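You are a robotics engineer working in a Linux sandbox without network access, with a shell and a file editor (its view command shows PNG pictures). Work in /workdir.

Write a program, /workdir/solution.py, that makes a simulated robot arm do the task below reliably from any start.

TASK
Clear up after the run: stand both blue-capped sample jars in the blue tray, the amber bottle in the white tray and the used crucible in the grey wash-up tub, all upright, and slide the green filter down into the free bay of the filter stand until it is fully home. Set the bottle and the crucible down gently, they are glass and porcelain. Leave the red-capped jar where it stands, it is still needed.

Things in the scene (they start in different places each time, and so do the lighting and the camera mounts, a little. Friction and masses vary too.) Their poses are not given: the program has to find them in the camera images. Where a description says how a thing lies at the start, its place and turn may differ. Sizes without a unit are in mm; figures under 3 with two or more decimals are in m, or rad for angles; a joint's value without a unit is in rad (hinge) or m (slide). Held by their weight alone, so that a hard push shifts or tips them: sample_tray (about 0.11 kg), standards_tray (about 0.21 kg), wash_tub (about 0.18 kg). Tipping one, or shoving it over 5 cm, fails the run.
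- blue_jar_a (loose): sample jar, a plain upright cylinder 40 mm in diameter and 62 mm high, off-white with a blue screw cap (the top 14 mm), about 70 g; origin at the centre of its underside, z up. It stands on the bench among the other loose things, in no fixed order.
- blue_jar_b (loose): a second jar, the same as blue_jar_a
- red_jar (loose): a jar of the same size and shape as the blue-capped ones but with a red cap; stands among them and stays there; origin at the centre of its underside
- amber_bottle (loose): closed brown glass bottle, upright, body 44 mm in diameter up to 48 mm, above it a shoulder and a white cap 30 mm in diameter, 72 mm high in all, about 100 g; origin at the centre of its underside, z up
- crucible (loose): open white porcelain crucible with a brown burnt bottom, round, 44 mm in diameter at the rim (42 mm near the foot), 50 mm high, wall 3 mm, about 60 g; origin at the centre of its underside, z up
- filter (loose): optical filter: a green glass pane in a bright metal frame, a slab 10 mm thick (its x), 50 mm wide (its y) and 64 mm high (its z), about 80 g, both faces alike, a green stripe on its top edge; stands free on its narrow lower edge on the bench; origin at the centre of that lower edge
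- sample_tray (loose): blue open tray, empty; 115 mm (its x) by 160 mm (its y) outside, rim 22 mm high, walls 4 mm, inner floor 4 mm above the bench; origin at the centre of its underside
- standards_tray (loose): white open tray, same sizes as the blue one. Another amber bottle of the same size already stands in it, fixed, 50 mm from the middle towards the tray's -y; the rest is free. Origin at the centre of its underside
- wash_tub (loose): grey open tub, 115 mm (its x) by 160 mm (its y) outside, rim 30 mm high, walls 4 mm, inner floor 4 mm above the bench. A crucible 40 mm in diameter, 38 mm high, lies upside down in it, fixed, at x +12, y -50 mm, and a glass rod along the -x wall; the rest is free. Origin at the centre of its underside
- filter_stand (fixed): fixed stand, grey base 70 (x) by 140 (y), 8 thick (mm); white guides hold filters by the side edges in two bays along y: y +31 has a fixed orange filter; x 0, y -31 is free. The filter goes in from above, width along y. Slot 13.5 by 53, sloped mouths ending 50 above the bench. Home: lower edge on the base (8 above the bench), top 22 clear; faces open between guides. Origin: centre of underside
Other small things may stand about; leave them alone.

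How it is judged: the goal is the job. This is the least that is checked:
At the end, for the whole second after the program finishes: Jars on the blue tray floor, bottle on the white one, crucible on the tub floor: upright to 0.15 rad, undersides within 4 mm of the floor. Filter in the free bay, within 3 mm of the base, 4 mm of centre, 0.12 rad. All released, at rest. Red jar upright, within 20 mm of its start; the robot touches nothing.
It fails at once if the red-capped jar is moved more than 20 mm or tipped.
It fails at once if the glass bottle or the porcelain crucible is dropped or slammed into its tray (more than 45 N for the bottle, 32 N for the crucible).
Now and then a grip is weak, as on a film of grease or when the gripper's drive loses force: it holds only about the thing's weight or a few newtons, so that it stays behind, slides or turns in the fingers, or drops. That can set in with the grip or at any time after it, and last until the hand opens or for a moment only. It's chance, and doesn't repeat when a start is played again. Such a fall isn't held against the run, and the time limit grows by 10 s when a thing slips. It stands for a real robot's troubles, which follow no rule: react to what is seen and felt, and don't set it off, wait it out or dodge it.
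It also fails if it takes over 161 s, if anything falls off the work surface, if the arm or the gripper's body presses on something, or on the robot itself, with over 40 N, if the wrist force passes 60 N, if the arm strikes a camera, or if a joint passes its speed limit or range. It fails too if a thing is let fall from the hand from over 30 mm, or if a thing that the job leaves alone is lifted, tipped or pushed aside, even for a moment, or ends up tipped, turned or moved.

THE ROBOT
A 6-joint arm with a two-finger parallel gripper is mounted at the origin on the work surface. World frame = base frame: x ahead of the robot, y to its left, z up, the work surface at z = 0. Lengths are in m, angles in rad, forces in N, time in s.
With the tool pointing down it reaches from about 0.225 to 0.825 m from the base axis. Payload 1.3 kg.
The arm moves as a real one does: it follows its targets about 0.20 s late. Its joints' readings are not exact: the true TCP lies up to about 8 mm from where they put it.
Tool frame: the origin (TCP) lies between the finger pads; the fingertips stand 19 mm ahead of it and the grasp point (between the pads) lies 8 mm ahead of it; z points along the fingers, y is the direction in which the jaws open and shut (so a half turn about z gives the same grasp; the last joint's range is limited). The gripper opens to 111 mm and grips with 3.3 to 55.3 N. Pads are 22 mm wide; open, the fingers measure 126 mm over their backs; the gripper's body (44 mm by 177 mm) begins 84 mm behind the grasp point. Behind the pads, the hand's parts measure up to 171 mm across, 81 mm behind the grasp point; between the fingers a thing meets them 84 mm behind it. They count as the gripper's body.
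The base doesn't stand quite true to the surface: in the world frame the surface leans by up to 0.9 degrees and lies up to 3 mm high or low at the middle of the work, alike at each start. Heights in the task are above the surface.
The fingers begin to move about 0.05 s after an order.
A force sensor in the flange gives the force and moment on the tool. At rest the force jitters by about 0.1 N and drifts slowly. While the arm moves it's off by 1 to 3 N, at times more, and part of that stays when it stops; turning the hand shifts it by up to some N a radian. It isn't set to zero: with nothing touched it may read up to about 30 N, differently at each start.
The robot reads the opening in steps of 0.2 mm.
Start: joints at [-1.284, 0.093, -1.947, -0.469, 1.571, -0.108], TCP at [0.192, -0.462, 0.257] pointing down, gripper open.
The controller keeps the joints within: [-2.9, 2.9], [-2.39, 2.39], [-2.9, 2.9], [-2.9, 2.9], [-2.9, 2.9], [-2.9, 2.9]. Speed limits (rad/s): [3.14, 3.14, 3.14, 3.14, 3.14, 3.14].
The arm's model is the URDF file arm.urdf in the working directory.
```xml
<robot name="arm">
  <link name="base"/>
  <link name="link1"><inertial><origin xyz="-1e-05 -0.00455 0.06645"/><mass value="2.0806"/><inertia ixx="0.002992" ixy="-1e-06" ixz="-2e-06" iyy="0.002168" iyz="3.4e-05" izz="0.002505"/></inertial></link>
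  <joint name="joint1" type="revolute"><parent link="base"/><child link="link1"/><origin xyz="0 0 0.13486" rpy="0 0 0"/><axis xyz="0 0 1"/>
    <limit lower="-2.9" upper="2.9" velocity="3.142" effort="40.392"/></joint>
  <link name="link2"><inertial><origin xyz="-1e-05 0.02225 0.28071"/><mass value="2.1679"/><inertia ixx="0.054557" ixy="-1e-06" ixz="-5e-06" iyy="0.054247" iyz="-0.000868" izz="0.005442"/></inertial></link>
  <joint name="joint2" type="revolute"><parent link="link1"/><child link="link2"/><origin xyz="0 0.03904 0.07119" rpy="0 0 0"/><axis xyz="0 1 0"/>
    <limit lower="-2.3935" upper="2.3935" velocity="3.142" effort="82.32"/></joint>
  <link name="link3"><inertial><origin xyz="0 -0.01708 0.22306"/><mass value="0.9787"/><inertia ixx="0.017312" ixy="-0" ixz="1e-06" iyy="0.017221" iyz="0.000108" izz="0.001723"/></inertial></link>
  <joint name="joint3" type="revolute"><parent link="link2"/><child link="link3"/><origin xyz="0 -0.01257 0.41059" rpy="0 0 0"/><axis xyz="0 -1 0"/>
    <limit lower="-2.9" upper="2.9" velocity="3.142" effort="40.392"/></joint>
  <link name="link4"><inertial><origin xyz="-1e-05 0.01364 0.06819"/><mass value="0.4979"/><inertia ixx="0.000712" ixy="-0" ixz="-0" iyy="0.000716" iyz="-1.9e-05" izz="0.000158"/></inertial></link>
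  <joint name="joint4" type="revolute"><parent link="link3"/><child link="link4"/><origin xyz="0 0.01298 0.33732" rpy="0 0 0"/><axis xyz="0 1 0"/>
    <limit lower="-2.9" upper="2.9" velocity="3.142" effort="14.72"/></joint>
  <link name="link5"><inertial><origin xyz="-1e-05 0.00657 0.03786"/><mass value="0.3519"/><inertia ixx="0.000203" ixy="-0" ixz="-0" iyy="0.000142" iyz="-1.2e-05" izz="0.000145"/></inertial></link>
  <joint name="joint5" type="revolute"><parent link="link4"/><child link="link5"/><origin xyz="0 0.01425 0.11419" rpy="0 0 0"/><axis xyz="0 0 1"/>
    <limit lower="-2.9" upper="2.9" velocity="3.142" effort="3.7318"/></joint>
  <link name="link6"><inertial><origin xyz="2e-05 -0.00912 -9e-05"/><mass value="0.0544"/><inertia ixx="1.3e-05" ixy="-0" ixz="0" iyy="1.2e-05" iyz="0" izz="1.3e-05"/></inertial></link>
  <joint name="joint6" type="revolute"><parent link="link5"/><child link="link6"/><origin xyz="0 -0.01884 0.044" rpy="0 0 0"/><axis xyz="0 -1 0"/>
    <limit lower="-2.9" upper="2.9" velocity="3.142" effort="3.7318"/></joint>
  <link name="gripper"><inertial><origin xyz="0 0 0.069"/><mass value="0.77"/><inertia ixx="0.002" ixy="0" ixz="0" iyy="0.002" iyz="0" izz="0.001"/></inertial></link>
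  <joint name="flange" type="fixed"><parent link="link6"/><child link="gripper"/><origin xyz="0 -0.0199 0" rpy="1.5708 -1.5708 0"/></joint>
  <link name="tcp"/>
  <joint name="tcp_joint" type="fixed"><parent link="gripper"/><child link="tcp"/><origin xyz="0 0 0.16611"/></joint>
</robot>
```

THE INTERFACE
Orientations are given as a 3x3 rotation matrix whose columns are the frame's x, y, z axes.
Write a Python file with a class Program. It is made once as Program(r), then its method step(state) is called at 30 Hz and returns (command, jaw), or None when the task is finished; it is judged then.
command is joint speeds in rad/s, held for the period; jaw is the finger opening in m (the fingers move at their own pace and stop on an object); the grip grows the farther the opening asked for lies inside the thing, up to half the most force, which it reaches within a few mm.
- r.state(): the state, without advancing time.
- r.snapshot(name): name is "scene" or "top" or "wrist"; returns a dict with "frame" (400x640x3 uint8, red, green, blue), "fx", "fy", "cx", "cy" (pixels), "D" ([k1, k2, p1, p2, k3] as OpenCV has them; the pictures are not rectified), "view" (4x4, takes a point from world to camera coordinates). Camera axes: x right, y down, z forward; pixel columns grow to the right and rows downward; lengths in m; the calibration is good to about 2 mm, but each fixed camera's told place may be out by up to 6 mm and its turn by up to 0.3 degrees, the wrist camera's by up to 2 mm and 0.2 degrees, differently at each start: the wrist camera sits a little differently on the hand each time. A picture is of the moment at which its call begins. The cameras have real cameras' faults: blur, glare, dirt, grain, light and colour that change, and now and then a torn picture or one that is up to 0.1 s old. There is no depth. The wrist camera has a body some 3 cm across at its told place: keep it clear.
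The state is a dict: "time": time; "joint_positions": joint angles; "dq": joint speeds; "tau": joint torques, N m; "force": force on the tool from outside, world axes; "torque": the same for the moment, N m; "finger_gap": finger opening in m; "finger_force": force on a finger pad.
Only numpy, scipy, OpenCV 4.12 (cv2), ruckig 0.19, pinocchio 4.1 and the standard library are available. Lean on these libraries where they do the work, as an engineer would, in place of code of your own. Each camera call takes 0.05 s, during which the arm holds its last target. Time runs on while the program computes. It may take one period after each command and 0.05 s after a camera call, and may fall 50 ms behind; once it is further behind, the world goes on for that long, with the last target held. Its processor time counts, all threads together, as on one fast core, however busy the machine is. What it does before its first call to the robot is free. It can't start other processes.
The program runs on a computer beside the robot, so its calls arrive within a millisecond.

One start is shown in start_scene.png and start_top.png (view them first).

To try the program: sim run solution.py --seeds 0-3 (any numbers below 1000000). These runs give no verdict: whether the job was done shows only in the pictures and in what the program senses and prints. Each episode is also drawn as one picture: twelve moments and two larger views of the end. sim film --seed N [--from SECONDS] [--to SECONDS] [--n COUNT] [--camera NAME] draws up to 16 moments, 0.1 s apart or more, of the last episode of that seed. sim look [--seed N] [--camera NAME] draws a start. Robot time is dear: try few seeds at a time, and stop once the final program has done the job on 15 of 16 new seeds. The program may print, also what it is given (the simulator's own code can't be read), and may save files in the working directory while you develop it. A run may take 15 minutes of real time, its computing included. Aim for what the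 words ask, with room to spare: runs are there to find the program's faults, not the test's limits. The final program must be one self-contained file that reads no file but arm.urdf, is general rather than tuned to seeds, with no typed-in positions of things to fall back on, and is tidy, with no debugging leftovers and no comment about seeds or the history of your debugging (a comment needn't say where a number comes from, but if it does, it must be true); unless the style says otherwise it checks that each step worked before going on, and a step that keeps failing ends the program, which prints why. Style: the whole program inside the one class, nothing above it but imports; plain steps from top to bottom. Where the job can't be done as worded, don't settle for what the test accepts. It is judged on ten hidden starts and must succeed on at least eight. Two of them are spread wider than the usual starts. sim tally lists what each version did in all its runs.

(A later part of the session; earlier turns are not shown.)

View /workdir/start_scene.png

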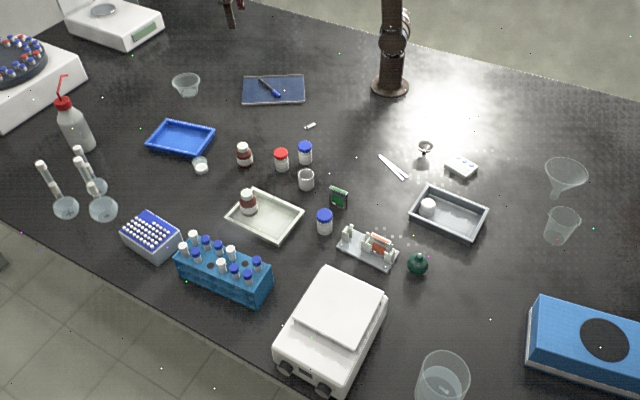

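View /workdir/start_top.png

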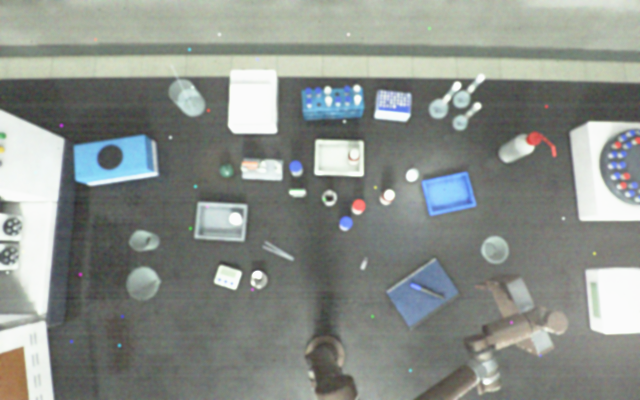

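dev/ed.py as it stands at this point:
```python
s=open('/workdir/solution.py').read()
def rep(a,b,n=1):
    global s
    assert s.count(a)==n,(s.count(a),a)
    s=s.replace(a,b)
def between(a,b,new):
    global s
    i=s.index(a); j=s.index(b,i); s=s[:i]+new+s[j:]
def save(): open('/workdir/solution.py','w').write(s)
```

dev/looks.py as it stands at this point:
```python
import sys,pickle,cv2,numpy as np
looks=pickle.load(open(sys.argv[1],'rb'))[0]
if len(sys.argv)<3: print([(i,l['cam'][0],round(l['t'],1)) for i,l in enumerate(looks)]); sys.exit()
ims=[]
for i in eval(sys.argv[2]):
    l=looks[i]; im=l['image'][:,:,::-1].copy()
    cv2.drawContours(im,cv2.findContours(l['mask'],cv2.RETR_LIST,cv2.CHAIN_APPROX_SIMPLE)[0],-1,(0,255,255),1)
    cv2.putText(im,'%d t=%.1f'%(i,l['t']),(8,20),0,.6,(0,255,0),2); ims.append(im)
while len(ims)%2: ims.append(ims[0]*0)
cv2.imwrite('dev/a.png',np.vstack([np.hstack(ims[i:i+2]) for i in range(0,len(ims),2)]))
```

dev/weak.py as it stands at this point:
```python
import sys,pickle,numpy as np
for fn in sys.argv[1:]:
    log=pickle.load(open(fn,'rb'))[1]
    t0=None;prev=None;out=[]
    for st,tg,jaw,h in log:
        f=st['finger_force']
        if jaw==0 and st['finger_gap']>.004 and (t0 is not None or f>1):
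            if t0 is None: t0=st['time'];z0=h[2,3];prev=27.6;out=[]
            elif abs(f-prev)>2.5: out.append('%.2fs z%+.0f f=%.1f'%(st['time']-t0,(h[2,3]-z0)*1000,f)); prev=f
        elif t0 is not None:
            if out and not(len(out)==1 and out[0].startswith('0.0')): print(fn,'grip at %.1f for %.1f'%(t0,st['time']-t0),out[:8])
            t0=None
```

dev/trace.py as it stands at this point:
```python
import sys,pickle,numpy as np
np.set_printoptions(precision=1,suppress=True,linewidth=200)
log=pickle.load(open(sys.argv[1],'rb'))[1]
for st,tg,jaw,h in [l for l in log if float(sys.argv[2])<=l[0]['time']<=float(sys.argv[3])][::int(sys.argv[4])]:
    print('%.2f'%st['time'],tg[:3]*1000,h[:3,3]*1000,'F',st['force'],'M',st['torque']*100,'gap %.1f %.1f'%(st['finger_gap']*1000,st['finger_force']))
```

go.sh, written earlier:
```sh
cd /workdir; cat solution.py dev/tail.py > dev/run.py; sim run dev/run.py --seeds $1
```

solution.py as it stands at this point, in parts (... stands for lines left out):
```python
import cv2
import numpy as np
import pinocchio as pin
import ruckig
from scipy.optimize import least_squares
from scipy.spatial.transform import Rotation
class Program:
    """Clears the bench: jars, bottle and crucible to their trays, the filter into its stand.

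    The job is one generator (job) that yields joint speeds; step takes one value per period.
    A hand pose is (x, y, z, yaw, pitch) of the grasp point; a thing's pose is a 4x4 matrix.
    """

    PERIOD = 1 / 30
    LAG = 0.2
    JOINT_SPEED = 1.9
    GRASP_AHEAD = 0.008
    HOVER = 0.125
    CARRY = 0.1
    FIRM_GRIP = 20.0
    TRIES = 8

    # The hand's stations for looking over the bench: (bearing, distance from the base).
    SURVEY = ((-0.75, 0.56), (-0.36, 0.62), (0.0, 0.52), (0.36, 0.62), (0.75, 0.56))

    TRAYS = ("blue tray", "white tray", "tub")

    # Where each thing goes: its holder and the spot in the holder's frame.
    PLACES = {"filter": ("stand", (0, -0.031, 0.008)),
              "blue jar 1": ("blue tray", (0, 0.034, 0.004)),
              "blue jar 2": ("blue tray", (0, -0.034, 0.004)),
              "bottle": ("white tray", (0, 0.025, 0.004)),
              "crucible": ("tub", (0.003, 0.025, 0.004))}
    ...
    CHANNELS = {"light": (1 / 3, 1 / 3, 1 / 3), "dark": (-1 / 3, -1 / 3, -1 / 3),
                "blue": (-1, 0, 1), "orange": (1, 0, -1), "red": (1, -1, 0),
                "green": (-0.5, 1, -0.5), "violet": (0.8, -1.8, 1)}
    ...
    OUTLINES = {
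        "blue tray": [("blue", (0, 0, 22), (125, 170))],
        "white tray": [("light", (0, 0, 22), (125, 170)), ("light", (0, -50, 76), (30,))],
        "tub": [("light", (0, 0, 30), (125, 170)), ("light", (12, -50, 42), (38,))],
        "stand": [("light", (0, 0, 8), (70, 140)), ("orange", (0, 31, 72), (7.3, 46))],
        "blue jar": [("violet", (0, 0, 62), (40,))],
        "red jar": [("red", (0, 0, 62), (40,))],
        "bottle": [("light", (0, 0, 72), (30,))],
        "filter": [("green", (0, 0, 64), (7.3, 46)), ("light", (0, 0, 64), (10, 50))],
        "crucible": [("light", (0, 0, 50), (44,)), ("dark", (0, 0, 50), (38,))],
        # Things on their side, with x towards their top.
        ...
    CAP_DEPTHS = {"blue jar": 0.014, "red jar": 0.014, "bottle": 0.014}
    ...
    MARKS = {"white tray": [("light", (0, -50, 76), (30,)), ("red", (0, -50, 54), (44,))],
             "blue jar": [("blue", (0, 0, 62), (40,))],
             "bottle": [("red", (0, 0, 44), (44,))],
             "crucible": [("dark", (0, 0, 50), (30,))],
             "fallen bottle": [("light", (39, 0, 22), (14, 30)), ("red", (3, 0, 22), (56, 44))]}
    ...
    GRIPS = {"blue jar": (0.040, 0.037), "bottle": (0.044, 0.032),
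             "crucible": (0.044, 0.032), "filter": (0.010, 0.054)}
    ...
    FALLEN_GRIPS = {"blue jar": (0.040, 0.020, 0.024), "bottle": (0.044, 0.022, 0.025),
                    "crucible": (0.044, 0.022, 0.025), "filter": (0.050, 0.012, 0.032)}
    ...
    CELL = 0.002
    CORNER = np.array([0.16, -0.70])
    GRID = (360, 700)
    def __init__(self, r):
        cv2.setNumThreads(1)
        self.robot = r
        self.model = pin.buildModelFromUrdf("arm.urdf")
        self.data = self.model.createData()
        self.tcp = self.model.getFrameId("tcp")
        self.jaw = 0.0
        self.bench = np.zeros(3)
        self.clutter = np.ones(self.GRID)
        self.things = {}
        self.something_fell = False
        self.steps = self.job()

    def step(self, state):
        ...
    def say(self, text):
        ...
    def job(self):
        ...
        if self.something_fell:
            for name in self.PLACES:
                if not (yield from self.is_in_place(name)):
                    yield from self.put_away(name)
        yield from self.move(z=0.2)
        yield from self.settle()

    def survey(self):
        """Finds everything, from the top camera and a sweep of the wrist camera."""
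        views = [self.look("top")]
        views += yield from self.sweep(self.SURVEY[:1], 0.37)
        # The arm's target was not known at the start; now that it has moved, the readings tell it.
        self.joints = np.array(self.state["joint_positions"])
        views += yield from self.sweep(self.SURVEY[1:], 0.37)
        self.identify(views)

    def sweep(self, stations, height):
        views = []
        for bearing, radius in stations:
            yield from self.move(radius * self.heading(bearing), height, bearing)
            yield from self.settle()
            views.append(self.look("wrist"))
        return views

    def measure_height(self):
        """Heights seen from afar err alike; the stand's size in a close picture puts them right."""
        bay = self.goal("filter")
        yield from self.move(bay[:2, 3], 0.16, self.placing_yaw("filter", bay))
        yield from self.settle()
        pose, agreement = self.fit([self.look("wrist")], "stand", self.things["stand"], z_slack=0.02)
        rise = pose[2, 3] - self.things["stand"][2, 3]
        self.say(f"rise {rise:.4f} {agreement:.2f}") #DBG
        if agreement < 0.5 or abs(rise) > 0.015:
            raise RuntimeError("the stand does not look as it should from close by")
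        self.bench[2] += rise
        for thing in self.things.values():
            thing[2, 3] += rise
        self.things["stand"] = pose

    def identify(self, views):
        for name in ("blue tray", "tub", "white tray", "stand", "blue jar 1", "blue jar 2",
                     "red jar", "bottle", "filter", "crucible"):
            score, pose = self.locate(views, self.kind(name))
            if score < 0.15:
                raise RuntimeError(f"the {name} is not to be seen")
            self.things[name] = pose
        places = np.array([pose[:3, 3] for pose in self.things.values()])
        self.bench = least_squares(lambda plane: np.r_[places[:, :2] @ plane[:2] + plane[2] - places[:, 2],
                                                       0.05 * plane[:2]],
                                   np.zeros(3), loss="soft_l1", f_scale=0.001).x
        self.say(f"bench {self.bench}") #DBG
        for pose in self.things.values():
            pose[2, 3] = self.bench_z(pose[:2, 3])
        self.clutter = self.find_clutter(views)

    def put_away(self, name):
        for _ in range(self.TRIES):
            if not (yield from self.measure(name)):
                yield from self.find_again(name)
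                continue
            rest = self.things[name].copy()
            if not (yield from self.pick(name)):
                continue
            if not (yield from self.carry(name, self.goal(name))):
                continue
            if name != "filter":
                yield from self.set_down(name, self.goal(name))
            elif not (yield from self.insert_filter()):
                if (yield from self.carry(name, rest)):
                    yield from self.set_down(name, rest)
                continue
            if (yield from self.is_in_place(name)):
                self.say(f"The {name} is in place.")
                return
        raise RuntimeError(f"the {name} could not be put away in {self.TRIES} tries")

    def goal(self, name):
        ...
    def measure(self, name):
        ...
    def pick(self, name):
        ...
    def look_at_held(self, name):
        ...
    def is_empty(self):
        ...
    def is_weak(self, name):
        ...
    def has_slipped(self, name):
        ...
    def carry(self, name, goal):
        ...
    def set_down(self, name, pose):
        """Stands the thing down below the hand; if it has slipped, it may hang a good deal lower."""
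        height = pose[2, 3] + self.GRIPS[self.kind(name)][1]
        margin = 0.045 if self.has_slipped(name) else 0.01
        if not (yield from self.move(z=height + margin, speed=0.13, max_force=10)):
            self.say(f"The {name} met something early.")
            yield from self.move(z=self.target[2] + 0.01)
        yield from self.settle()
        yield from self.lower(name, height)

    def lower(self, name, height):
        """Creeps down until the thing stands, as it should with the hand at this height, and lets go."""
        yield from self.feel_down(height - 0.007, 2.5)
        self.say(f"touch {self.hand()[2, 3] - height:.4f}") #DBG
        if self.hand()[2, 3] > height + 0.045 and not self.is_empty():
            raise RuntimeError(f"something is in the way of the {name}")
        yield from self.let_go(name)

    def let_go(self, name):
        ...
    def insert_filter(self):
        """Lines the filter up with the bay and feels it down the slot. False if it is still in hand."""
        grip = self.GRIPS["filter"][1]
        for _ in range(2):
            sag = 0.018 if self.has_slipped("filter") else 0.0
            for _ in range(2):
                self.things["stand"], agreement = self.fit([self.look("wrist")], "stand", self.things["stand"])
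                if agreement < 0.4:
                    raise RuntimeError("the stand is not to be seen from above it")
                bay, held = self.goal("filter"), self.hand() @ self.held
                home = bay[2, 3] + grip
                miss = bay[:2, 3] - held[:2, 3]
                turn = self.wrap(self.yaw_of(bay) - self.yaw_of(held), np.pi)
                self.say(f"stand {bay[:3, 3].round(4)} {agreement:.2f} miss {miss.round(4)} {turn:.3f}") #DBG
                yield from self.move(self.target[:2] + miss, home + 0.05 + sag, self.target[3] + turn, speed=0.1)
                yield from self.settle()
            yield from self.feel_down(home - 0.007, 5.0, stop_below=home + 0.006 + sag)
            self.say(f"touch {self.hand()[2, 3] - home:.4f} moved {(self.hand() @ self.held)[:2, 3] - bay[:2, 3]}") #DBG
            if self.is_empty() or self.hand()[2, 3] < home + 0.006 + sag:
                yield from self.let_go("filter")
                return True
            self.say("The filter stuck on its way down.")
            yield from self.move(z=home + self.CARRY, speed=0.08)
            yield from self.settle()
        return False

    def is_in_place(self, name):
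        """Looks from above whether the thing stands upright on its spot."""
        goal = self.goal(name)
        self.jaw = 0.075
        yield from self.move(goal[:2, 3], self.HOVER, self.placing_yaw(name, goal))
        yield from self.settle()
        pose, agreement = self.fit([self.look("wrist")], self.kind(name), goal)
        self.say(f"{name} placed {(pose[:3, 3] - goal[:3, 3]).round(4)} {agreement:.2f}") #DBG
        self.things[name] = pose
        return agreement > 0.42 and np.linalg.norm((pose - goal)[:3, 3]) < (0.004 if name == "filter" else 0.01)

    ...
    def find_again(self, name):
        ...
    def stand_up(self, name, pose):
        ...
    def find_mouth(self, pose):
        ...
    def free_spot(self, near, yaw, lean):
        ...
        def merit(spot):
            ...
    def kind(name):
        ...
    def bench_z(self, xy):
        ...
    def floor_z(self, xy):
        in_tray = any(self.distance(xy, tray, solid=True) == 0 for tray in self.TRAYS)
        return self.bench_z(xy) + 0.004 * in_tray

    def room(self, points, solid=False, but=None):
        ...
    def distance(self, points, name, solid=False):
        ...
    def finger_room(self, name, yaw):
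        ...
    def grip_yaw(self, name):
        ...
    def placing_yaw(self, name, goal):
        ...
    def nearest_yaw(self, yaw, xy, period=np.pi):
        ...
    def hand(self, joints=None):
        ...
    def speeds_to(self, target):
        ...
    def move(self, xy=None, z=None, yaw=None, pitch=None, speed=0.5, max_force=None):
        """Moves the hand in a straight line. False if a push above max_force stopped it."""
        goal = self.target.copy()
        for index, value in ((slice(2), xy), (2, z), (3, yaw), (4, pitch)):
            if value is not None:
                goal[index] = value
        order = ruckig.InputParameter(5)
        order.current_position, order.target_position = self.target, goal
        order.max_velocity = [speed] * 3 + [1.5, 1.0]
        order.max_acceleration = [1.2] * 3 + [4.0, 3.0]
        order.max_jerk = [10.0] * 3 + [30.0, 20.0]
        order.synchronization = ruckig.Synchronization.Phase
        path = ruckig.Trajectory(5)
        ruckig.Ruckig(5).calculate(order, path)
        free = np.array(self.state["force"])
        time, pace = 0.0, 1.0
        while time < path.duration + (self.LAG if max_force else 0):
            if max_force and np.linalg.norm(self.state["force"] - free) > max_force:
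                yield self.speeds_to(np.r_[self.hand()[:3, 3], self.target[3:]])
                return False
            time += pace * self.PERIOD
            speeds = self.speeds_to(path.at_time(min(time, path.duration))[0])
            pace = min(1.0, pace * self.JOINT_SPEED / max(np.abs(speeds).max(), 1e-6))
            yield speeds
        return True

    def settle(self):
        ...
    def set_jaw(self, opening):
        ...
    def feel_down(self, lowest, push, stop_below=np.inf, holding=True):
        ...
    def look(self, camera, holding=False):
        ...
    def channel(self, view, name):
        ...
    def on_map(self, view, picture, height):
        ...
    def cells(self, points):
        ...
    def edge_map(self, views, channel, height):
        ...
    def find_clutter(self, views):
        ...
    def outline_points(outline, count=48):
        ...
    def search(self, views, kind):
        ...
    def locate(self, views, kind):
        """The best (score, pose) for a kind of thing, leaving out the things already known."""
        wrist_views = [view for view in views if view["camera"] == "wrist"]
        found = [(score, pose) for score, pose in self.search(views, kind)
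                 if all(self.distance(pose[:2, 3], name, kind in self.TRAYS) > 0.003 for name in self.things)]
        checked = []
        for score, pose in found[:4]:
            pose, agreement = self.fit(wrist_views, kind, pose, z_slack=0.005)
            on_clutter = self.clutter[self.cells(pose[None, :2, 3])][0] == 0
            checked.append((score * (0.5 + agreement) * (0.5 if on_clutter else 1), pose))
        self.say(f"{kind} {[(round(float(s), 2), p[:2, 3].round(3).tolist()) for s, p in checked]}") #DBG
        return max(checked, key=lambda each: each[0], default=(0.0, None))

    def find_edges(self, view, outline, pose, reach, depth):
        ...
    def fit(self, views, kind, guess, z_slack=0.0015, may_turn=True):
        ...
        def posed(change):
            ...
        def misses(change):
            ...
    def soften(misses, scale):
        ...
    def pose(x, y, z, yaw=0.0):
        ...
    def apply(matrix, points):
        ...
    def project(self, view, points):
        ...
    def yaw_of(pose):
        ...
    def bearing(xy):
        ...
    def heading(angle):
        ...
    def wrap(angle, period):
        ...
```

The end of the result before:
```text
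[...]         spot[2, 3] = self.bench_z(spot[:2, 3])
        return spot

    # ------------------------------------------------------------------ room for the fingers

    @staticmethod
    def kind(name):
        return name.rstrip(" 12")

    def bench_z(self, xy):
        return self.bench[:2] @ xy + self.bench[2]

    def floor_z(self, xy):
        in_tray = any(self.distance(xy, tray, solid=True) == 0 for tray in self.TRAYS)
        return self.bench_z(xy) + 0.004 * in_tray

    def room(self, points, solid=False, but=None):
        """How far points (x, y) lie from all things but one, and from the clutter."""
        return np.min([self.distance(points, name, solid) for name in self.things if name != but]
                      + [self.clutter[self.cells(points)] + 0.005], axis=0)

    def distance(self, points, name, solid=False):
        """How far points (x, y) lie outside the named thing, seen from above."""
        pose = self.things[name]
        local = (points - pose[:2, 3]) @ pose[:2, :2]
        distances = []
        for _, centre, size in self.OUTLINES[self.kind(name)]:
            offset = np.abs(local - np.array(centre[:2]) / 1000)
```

```bash
cd /workdir/dev; python - <<'E'
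from ed import *
between('    PERIOD = 1 / 30','    # The hand\'s stations','''    PERIOD = 1 / 30
    LAG = 0.2               # how late the arm follows its target
    JOINT_SPEED = 1.9       # a move is slowed down where a joint would go faster
    GRASP_AHEAD = 0.008     # from the TCP to the grasp point
    HOVER = 0.125           # height of the grasp point for a close look, clear of all things
    CARRY = 0.1             # height of a carried thing's foot
    FIRM_GRIP = 20.0        # a smaller finger force means a weak grip
    TRIES = 8

''')
between('        self.jaw = 0.0\n','        self.steps =','''        self.state = None
        self.joints = None                  # the arm's target, as joints
        self.target = None                  # the same, as a hand pose
        self.jaw = 0.0
        self.bench = np.zeros(3)            # its plane: z = a x + b y + c
        self.clutter = np.ones(self.GRID)   # distance to the nearest unlisted thing
        self.things = {}                    # poses by name
        self.held = None                    # pose of the gripped thing in the hand
        self.held_agreement = 0.0
        self.something_fell = False
''')
between('    def survey(self)','    def put_away','''    def survey(self):
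        """Finds everything, from the top camera and a sweep of the wrist camera."""
        views = [self.look("top")]
        views += yield from self.sweep(self.SURVEY[:1], 0.37)
        # The arm's target was not known at the start; now that it has moved, the readings tell it.
        self.joints = np.array(self.state["joint_positions"])
        views += yield from self.sweep(self.SURVEY[1:], 0.37)
        missing = self.identify(views)
        if missing:
            views += yield from self.sweep(self.SURVEY[::-1], 0.3)
            missing = self.identify(views)
        if missing:
            raise RuntimeError(f"the {missing} is not to be seen")

        places = np.array([pose[:3, 3] for pose in self.things.values()])
        self.bench = least_squares(
            lambda plane: np.r_[places[:, :2] @ plane[:2] + plane[2] - places[:, 2], 0.05 * plane[:2]],
            np.zeros(3), loss="soft_l1", f_scale=0.001).x
        self.say(f"bench {self.bench}") #DBG
        for pose in self.things.values():
            pose[2, 3] = self.bench_z(pose[:2, 3])
        self.clutter = self.find_clutter(views)

    def sweep(self, stations, height):
        views = []
        for bearing, radius in stations:
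            yield from self.move(radius * self.heading(bearing), height, bearing)
            yield from self.settle()
            views.append(self.look("wrist"))
        return views

    def identify(self, views):
        """Locates the things, the plainest first. Returns the name of one that is missing, if any."""
        self.things = {}
        for name in ("blue tray", "tub", "white tray", "stand", "blue jar 1", "blue jar 2",
                     "red jar", "bottle", "filter", "crucible"):
            score, self.things[name] = self.locate(views, self.kind(name))
            if score < 0.2:
                return name
        return None

    def measure_height(self):
        """Heights seen from afar err alike; the stand's size in a close picture puts them right."""
        bay = self.goal("filter")
        for height in (0.16, 0.2, 0.13):
            yield from self.move(bay[:2, 3], height, self.placing_yaw("filter", bay))
            yield from self.settle()
            pose, agreement = self.fit([self.look("wrist")], "stand", self.things["stand"], z_slack=0.02)
            rise = pose[2, 3] - self.things["stand"][2, 3]
            self.say(f"rise {rise:.4f} {agreement:.2f}") #DBG
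            if agreement > 0.5 and abs(rise) < 0.015:
                break
        else:
            raise RuntimeError("the stand does not look as it should from close by")
        self.bench[2] += rise
        for thing in self.things.values():
            thing[2, 3] += rise
        self.things["stand"] = pose

''')
rep('''                self.things["stand"], agreement = self.fit([self.look("wrist")], "stand", self.things["stand"])
                if agreement < 0.4:
                    raise RuntimeError("the stand is not to be seen from above it")
''','''                pose, agreement = self.fit([self.look("wrist")], "stand", self.things["stand"])
                if agreement > 0.5:
                    self.things["stand"] = pose
''')
rep('margin = 0.045 if','margin = 0.05 if')
rep('> height + 0.045 and not','> height + 0.055 and not')
rep('''f"The {name} met something early."''','''f"The {name} slipped or met something on the way down."''')
rep('''False if a push above max_force stopped it."""''','''With max_force it is guarded: it stops, and gives
        False, at a greater push or when a gripped thing slips out."""''')
rep('''        free = np.array(self.state["force"])
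        time, pace''','''        free, gap = np.array(self.state["force"]), self.state["finger_gap"]
        time, pace''')
rep('''            if max_force and np.linalg.norm(self.state["force"] - free) > max_force:
''','''            lost = self.jaw == 0 and self.state["finger_gap"] < max(gap - 0.003, 0.004)
            if max_force and (lost or np.linalg.norm(self.state["force"] - free) > max_force):
''')
rep('''        in_tray = any(''','''        if self.distance(xy, "stand") == 0:
            return self.bench_z(xy) + 0.008
        in_tray = any(''')
rep('''        found = [(score, pose) for score, pose in self.search(views, kind)
                 if all(self.distance(pose[:2, 3], name, kind in self.TRAYS) > 0.003 for name in self.things)]
''','''        others = [name for name in self.things if (kind, name) != ("filter", "stand")]
        found = [(score, pose) for score, pose in self.search(views, kind)
                 if all(self.distance(pose[:2, 3], name, kind in self.TRAYS) > 0.003 for name in others)]
''')
save()
t=open('tail.py').read()
t+='''    def stand_up(s,name,pose):
        s.flip=bool(DROP and DROP.get('flip')); s.isc=name=='crucible'
        return (yield from super().stand_up(name,pose))
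    def nearest_yaw(s,yaw,xy,period=np.pi):
        y=super().nearest_yaw(yaw,xy,period)
        if getattr(s,'flip',0) and period>4:
            s.flip=False; y=super().nearest_yaw(y+np.pi,xy,period)
        return y
    def set_down(s,name,pose):
        k=0; n=DROP and DROP.get('down '+name)
        for v in super().set_down(name,pose):
            k+=1
            if n and k==n: s.jaw=s.state['finger_gap']+0.01; s.say('INJECT')
            if n and k==n+4: s.jaw=0.0; DROP['down '+name]=0
            yield v
'''
open('tail.py','w').write(t)
E
cd ..; F='9\.. s\] .* \[(\|8\.. s\] .* \[(\|held\|in hand'; (bash dev/go.sh 16 g "{'filter':20,'flip':1,'down bottle':12}";  bash dev/go.sh 17 g "{'crucible':20,'flip':1,'down blue jar 1':8}") | grep -v "$F"
```

```text
seed 16: ran (128.63 s, 4.4 s of it while the program computed)
  peaks (forces smoothed over 0.04 s; joint_speed as a share of its limit): {'wrist_N': 15.33, 'joint_speed': 0.6}
  printed:
    dev/data/g_5d36.pkl
    [  9.3 s] bench [ 0.0168 -0.0079 -0.0076]
    [ 14.7 s] rise -0.0003 0.89
    [ 17.4 s] filter seen [-0.0009  0.0021  0.    ] 1.00
    [ 21.9 s] INJECT
    [ 24.4 s] The filter has fallen from the fingers.
    [ 29.6 s] The filter lies on its side.
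    [ 32.8 s] fallen [ 0.4904  0.0073 -0.0001] -1.63 -1.0
    [ 37.0 s] down 0.0168
    [ 43.4 s] stood 0.0040 at [ 0.4219 -0.0509]
    [ 47.2 s] filter seen [-0.0001  0.0002 -0.    ] 1.00
    [ 54.2 s] stand [0.6213 0.2087 0.0086] 0.84 miss [-0.0022  0.0052] 0.004
    [ 55.3 s] stand [0.6209 0.209  0.0086] 0.94 miss [ 0.0005 -0.0037] -0.004
    [ 60.3 s] touch 0.0001 moved [ 0.0013 -0.0017]
    [ 62.1 s] filter placed [0.0004 0.0003 0.0002] 0.99
    [ 62.1 s] The filter is in place.
    [ 64.2 s] blue jar 1 seen [-0.0007 -0.0026 -0.0001] 0.98
    [ 73.7 s] touch -0.0053
    [ 75.4 s] blue jar 1 placed [ 0.0003 -0.0015 -0.0001] 0.94
    [ 75.4 s] The blue jar 1 is in place.
    [ 77.9 s] blue jar 2 seen [-0.001  -0.0015 -0.0001] 1.00
    [ 87.2 s] touch 0.0023
    [ 88.9 s] blue jar 2 placed [ 0.0011 -0.0021 -0.0001] 0.92
    [ 88.9 s] The blue jar 2 is in place.
    [ 91.5 s] bottle seen [-0.0004 -0.0011  0.    ] 0.98
    [ 97.5 s] INJECT
    [ 97.8 s] The bottle slipped or met something on the way down.
    [ 98.8 s] touch 0.0653
    [100.8 s] bottle placed [ 0.0069  0.0019 -0.0001] 1.00
    [100.8 s] The bottle is in place.
    [102.4 s] crucible seen [-0.0004 -0.0023  0.0001] 0.77
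    [113.7 s] touch -0.0006
    [115.5 s] crucible placed [0.0021 0.0023 0.0001] 0.98
    [115.5 s] The crucible is in place.
    [117.2 s] filter placed [0.0004 0.0003 0.0002] 0.99
    [119.7 s] blue jar 1 placed [ 0.0001 -0.0014 -0.    ] 0.88
    [121.1 s] blue jar 2 placed [ 0.0011 -0.0016 -0.0001] 0.92
    [123.4 s] bottle placed [ 0.007  0.002 -0.   ] 0.98
    [126.2 s] crucible placed [0.0016 0.0026 0.0001] 0.98
    [127.3 s] Job done.
seed 16 drawn, picture: /workdir/pics/film_20_16.png
1 run
seed 17: ran (47.02 s, 4.8 s of it while the program computed)
  peaks (forces smoothed over 0.04 s; joint_speed as a share of its limit): {'wrist_N': 3.22, 'joint_speed': 0.49}
  printed:
    dev/data/g_96f4.pkl
    [  9.3 s] bench [ 0.0154 -0.011  -0.0095]
    [ 15.9 s] rise 0.0026 0.77
    [ 17.7 s] blue jar 1 seen [-0.001   0.0019 -0.0001] 0.83
    [ 24.8 s] INJECT
    [ 25.2 s] The blue jar 1 slipped or met something on the way down.
    [ 26.0 s] touch 0.0735
    [ 27.7 s] blue jar 1 placed [-0.0004  0.0095  0.    ] 0.25
    [ 29.3 s] blue jar 1 seen [0.0055 0.0002 0.    ] 0.17
    [ 29.3 s] The blue jar 1 does not stand where it was.
    [ 34.6 s] blue jar [(0.22, [0.725, 0.136]), (0.18, [0.729, 0.217]), (0.17, [0.783, 0.176]), (0.18, [0.758, 0.176])]
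    [ 34.6 s] fallen blue jar [(0.25, [0.804, 0.19]), (0.19, [0.673, 0.163]), (0.21, [0.73, 0.238]), (0.18, [0.673, 0.142])]
    [ 45.1 s] blue jar [(0.16, [0.254, -0.325]), (0.16, [0.759, 0.176]), (0.08, [0.262, 0.36]), (0.13, [0.725, 0.267])]
    [ 45.1 s] fallen blue jar [(0.12, [0.257, 0.326]), (0.17, [0.684, -0.07]), (0.18, [0.686, -0.095]), (0.16, [0.734, 0.265])]
    [ 45.1 s] Stopped: the blue jar 1 is nowhere to be seen
seed 17 drawn, picture: /workdir/pics/film_21_17.png
1 run
```

```bash
cd /workdir; python dev/looks.py dev/data/g_96f4.pkl; python dev/looks.py dev/data/g_96f4.pkl [10,11,12,13,14,15]; python dev/weak.py dev/data/g_*; python dev/trace.py dev/data/g_5d36.pkl 54.3 55.6 2
```

View /workdir/dev/a.png

```text
[(0, 't', 0.0), (1, 'w', 1.8), (2, 'w', 3.4), (3, 'w', 5.1), (4, 'w', 7.2), (5, 'w', 9.3), (6, 'w', 15.9), (7, 'w', 17.7), (8, 'w', 20.0), (9, 'w', 21.0), (10, 'w', 24.6), (11, 'w', 27.7), (12, 'w', 29.3), (13, 'w', 31.3), (14, 'w', 33.0), (15, 'w', 34.6), (16, 'w', 37.6), (17, 'w', 39.0), (18, 'w', 40.9), (19, 'w', 43.0), (20, 'w', 45.1)]
dev/data/g_5d36.pkl grip at 37.0 for 6.4 ['0.03s z-0 f=2.7', '0.20s z-0 f=27.9']
dev/data/g_5d36.pkl grip at 66.2 for 7.5 ['0.32s z+0 f=20.1']
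dev/data/g_5d36.pkl grip at 97.7 for 0.3 ['0.03s z-1 f=2.6', '0.07s z-1 f=5.2', '0.30s z-2 f=25.9']
54.30 [621.  209.6 146.8] [622.5 205.7 153.7] F [2.2 5.4 1.6] M [ 20.9 -17.   15. ] gap 9.9 27.6
54.37 [620.6 210.5 140.2] [622.8 205.2 153.4] F [3.  5.  2.7] M [ 18.5 -21.4  16.8] gap 9.9 27.6
54.43 [620.3 211.3 133.6] [623.3 205.4 151.6] F [2.3 5.4 2.8] M [ 19.5 -17.2  15.3] gap 9.9 27.6
54.50 [619.9 212.2 126.9] [625.1 206.2 149.6] F [3.4 4.1 4.3] M [ 11.4 -28.4  13.3] gap 9.9 27.6
54.57 [619.6 213.  120.3] [625.2 207.5 145. ] F [3.6 4.6 4.4] M [ 13.8 -24.7  14.2] gap 9.9 27.6
54.63 [619.3 213.7 114.8] [623.5 208.8 137.3] F [3.1 5.2 3.8] M [ 19.7 -20.8  16.6] gap 9.9 27.6
54.70 [619.2 214.  112.7] [622.1 210.  130. ] F [3.6 4.8 2.2] M [ 16.4 -20.8  16.3] gap 9.9 27.6
54.77 [619.2 214.  112.6] [621.2 211.2 123.6] F [2.4 5.1 2.2] M [ 14.7 -22.3  14.9] gap 9.9 27.6
54.83 [619.2 214.  112.6] [620.3 212.1 118.5] F [2.7 4.7 2.1] M [ 18.2 -20.4  17. ] gap 9.9 27.6
54.90 [619.2 214.  112.6] [619.9 212.8 115.7] F [3.  5.3 2.5] M [ 19.  -21.6  16.9] gap 9.9 27.6
54.97 [619.2 214.  112.6] [620.  213.2 114.5] F [2.3 4.8 2.6] M [ 18.7 -19.7  15.2] gap 9.9 27.6
55.03 [619.2 214.  112.6] [620.  213.4 113.9] F [2.6 5.7 2.8] M [ 19.6 -20.8  15.5] gap 9.9 27.6
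55.10 [619.2 214.  112.6] [619.9 213.5 113.5] F [2.3 5.2 2.7] M [ 18.  -19.8  16.2] gap 9.9 27.6
55.17 [619.2 213.9 112.6] [619.7 213.5 113. ] F [2.6 5.7 2.6] M [ 19.  -20.5  16.8] gap 9.9 27.6
55.38 [619.4 212.6 112.6] [619.7 213.5 112.9] F [2.8 5.3 2.3] M [ 20.4 -21.7  17.9] gap 9.9 27.6
55.45 [619.6 210.7 112.6] [619.6 213.5 112.9] F [2.6 5.6 2.7] M [ 20.7 -19.2  18. ] gap 9.9 27.6
55.52 [619.7 210.3 112.6] [619.5 213.5 112.8] F [2.6 5.8 2.6] M [ 21.9 -19.7  16. ] gap 9.9 27.6
55.58 [619.7 210.3 112.6] [619.3 213.4 112.5] F [2.7 5.8 2.4] M [ 21.6 -22.5  17.8] gap 9.9 27.6
```

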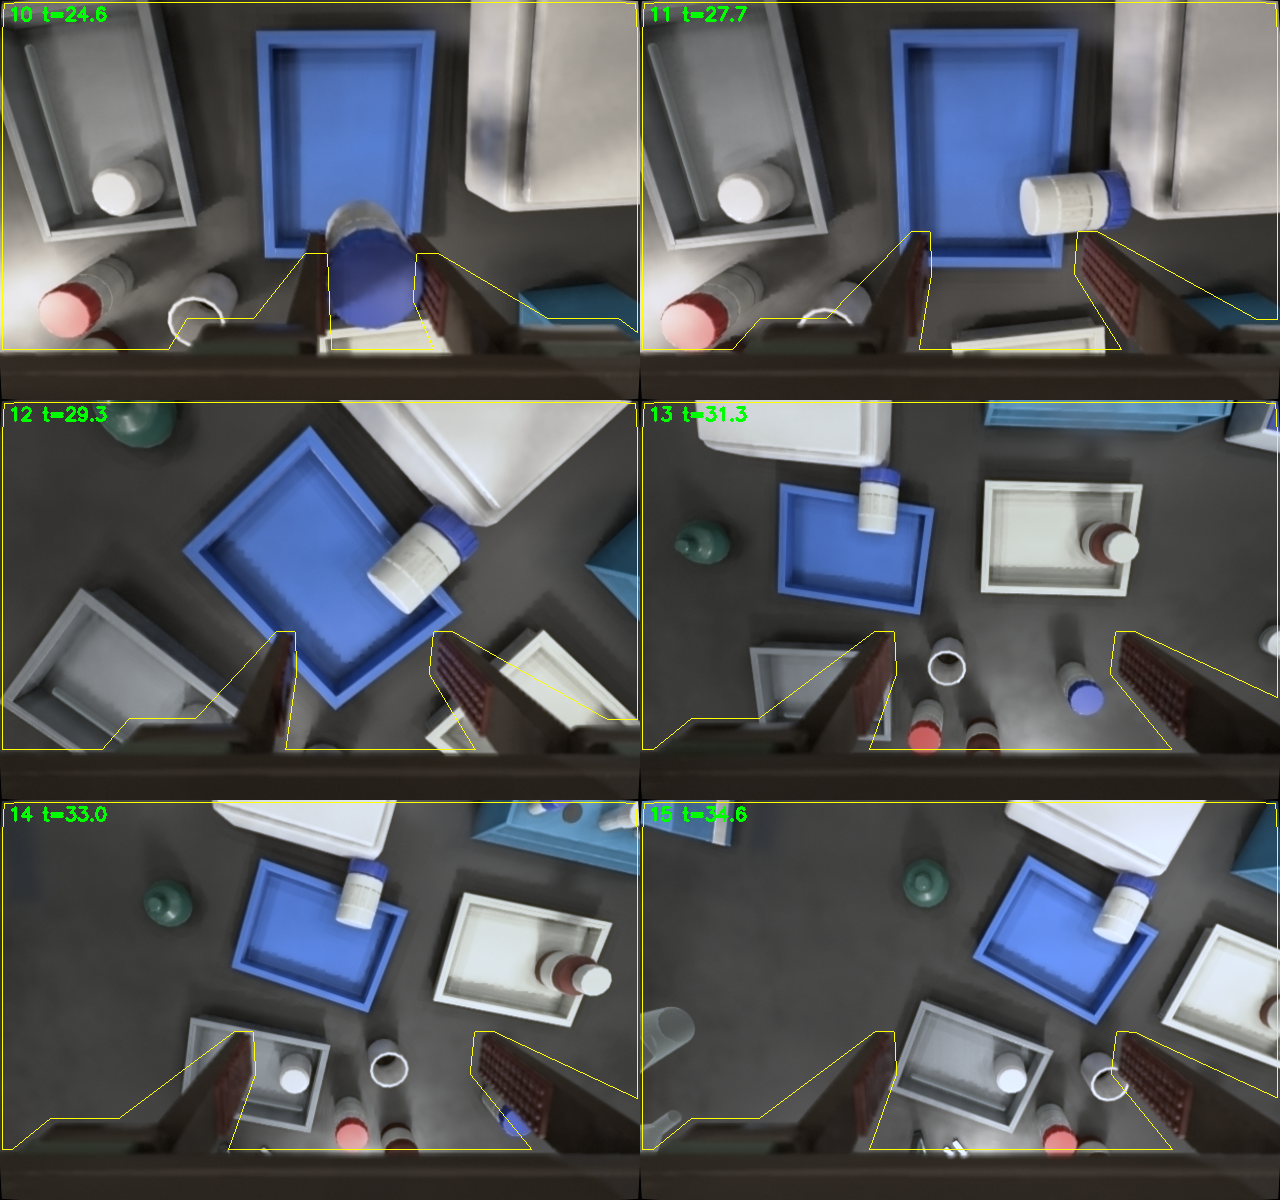

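```bash
cd /workdir; cat > dev/forces.py <<'E'
import sys,pickle,numpy as np
np.set_printoptions(precision=1,suppress=True,linewidth=200)
for fn in sys.argv[1:]:
    _,log,things,_=pickle.load(open(fn,'rb'))
    out=[]
    for i in range(1,len(log)):
        if log[i-1][2]==0 and log[i][2]>0 and log[i-1][0]['finger_gap']>.004 and i>300:
            g=log[i-1][0]['finger_gap']; n=125 if g<.02 else 40
            F=np.array([l[0]['force'] for l in log[i-n:i+6]]); M=np.array([l[0]['torque'] for l in log[i-n:i+6]])
            F-=F[:8].mean(0); M-=M[:8].mean(0)
            if g<.02:
                lat=np.c_[-M[:,1],M[:,0]][:-25]/.24; out.append('filter lat %s mid Fz %.1f end %.1f'%(lat[np.linalg.norm(lat,axis=1).argmax()],F[:-25,2].max(),F[:,2].max()))
            else: out.append('%.1f'%F[:,2].max())
    print(fn[9:],out)
E
python dev/forces.py dev/data/f_* dev/data/g_5d36.pkl
```

```text
f_1bb5.pkl ['filter lat [-0.5 -1.4] mid Fz 1.1 end 7.2', '1.0', '4.5', '2.8', '3.4', '4.0']
f_3609.pkl ['filter lat [ 0.6 -2.9] mid Fz 2.5 end 7.1', '4.0', '4.0', '4.6', '1.1', '1.8', '1.7', '4.3']
f_5ced.pkl ['3.8', '2.4', '3.6', '4.2', '3.3', 'filter lat [ 0.3 -4.7] mid Fz 4.3 end 5.9']
f_67c8.pkl ['filter lat [-0.  -1.8] mid Fz 2.7 end 6.9', '3.6', '0.9', '3.3', '3.0', '3.5']
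g_5d36.pkl ['filter lat [ 0.6 -0.1] mid Fz 1.4 end 1.4', '3.8', 'filter lat [ 0.4 -2.8] mid Fz 3.0 end 5.9', '4.7', '4.2', '1.6', '4.1']
```

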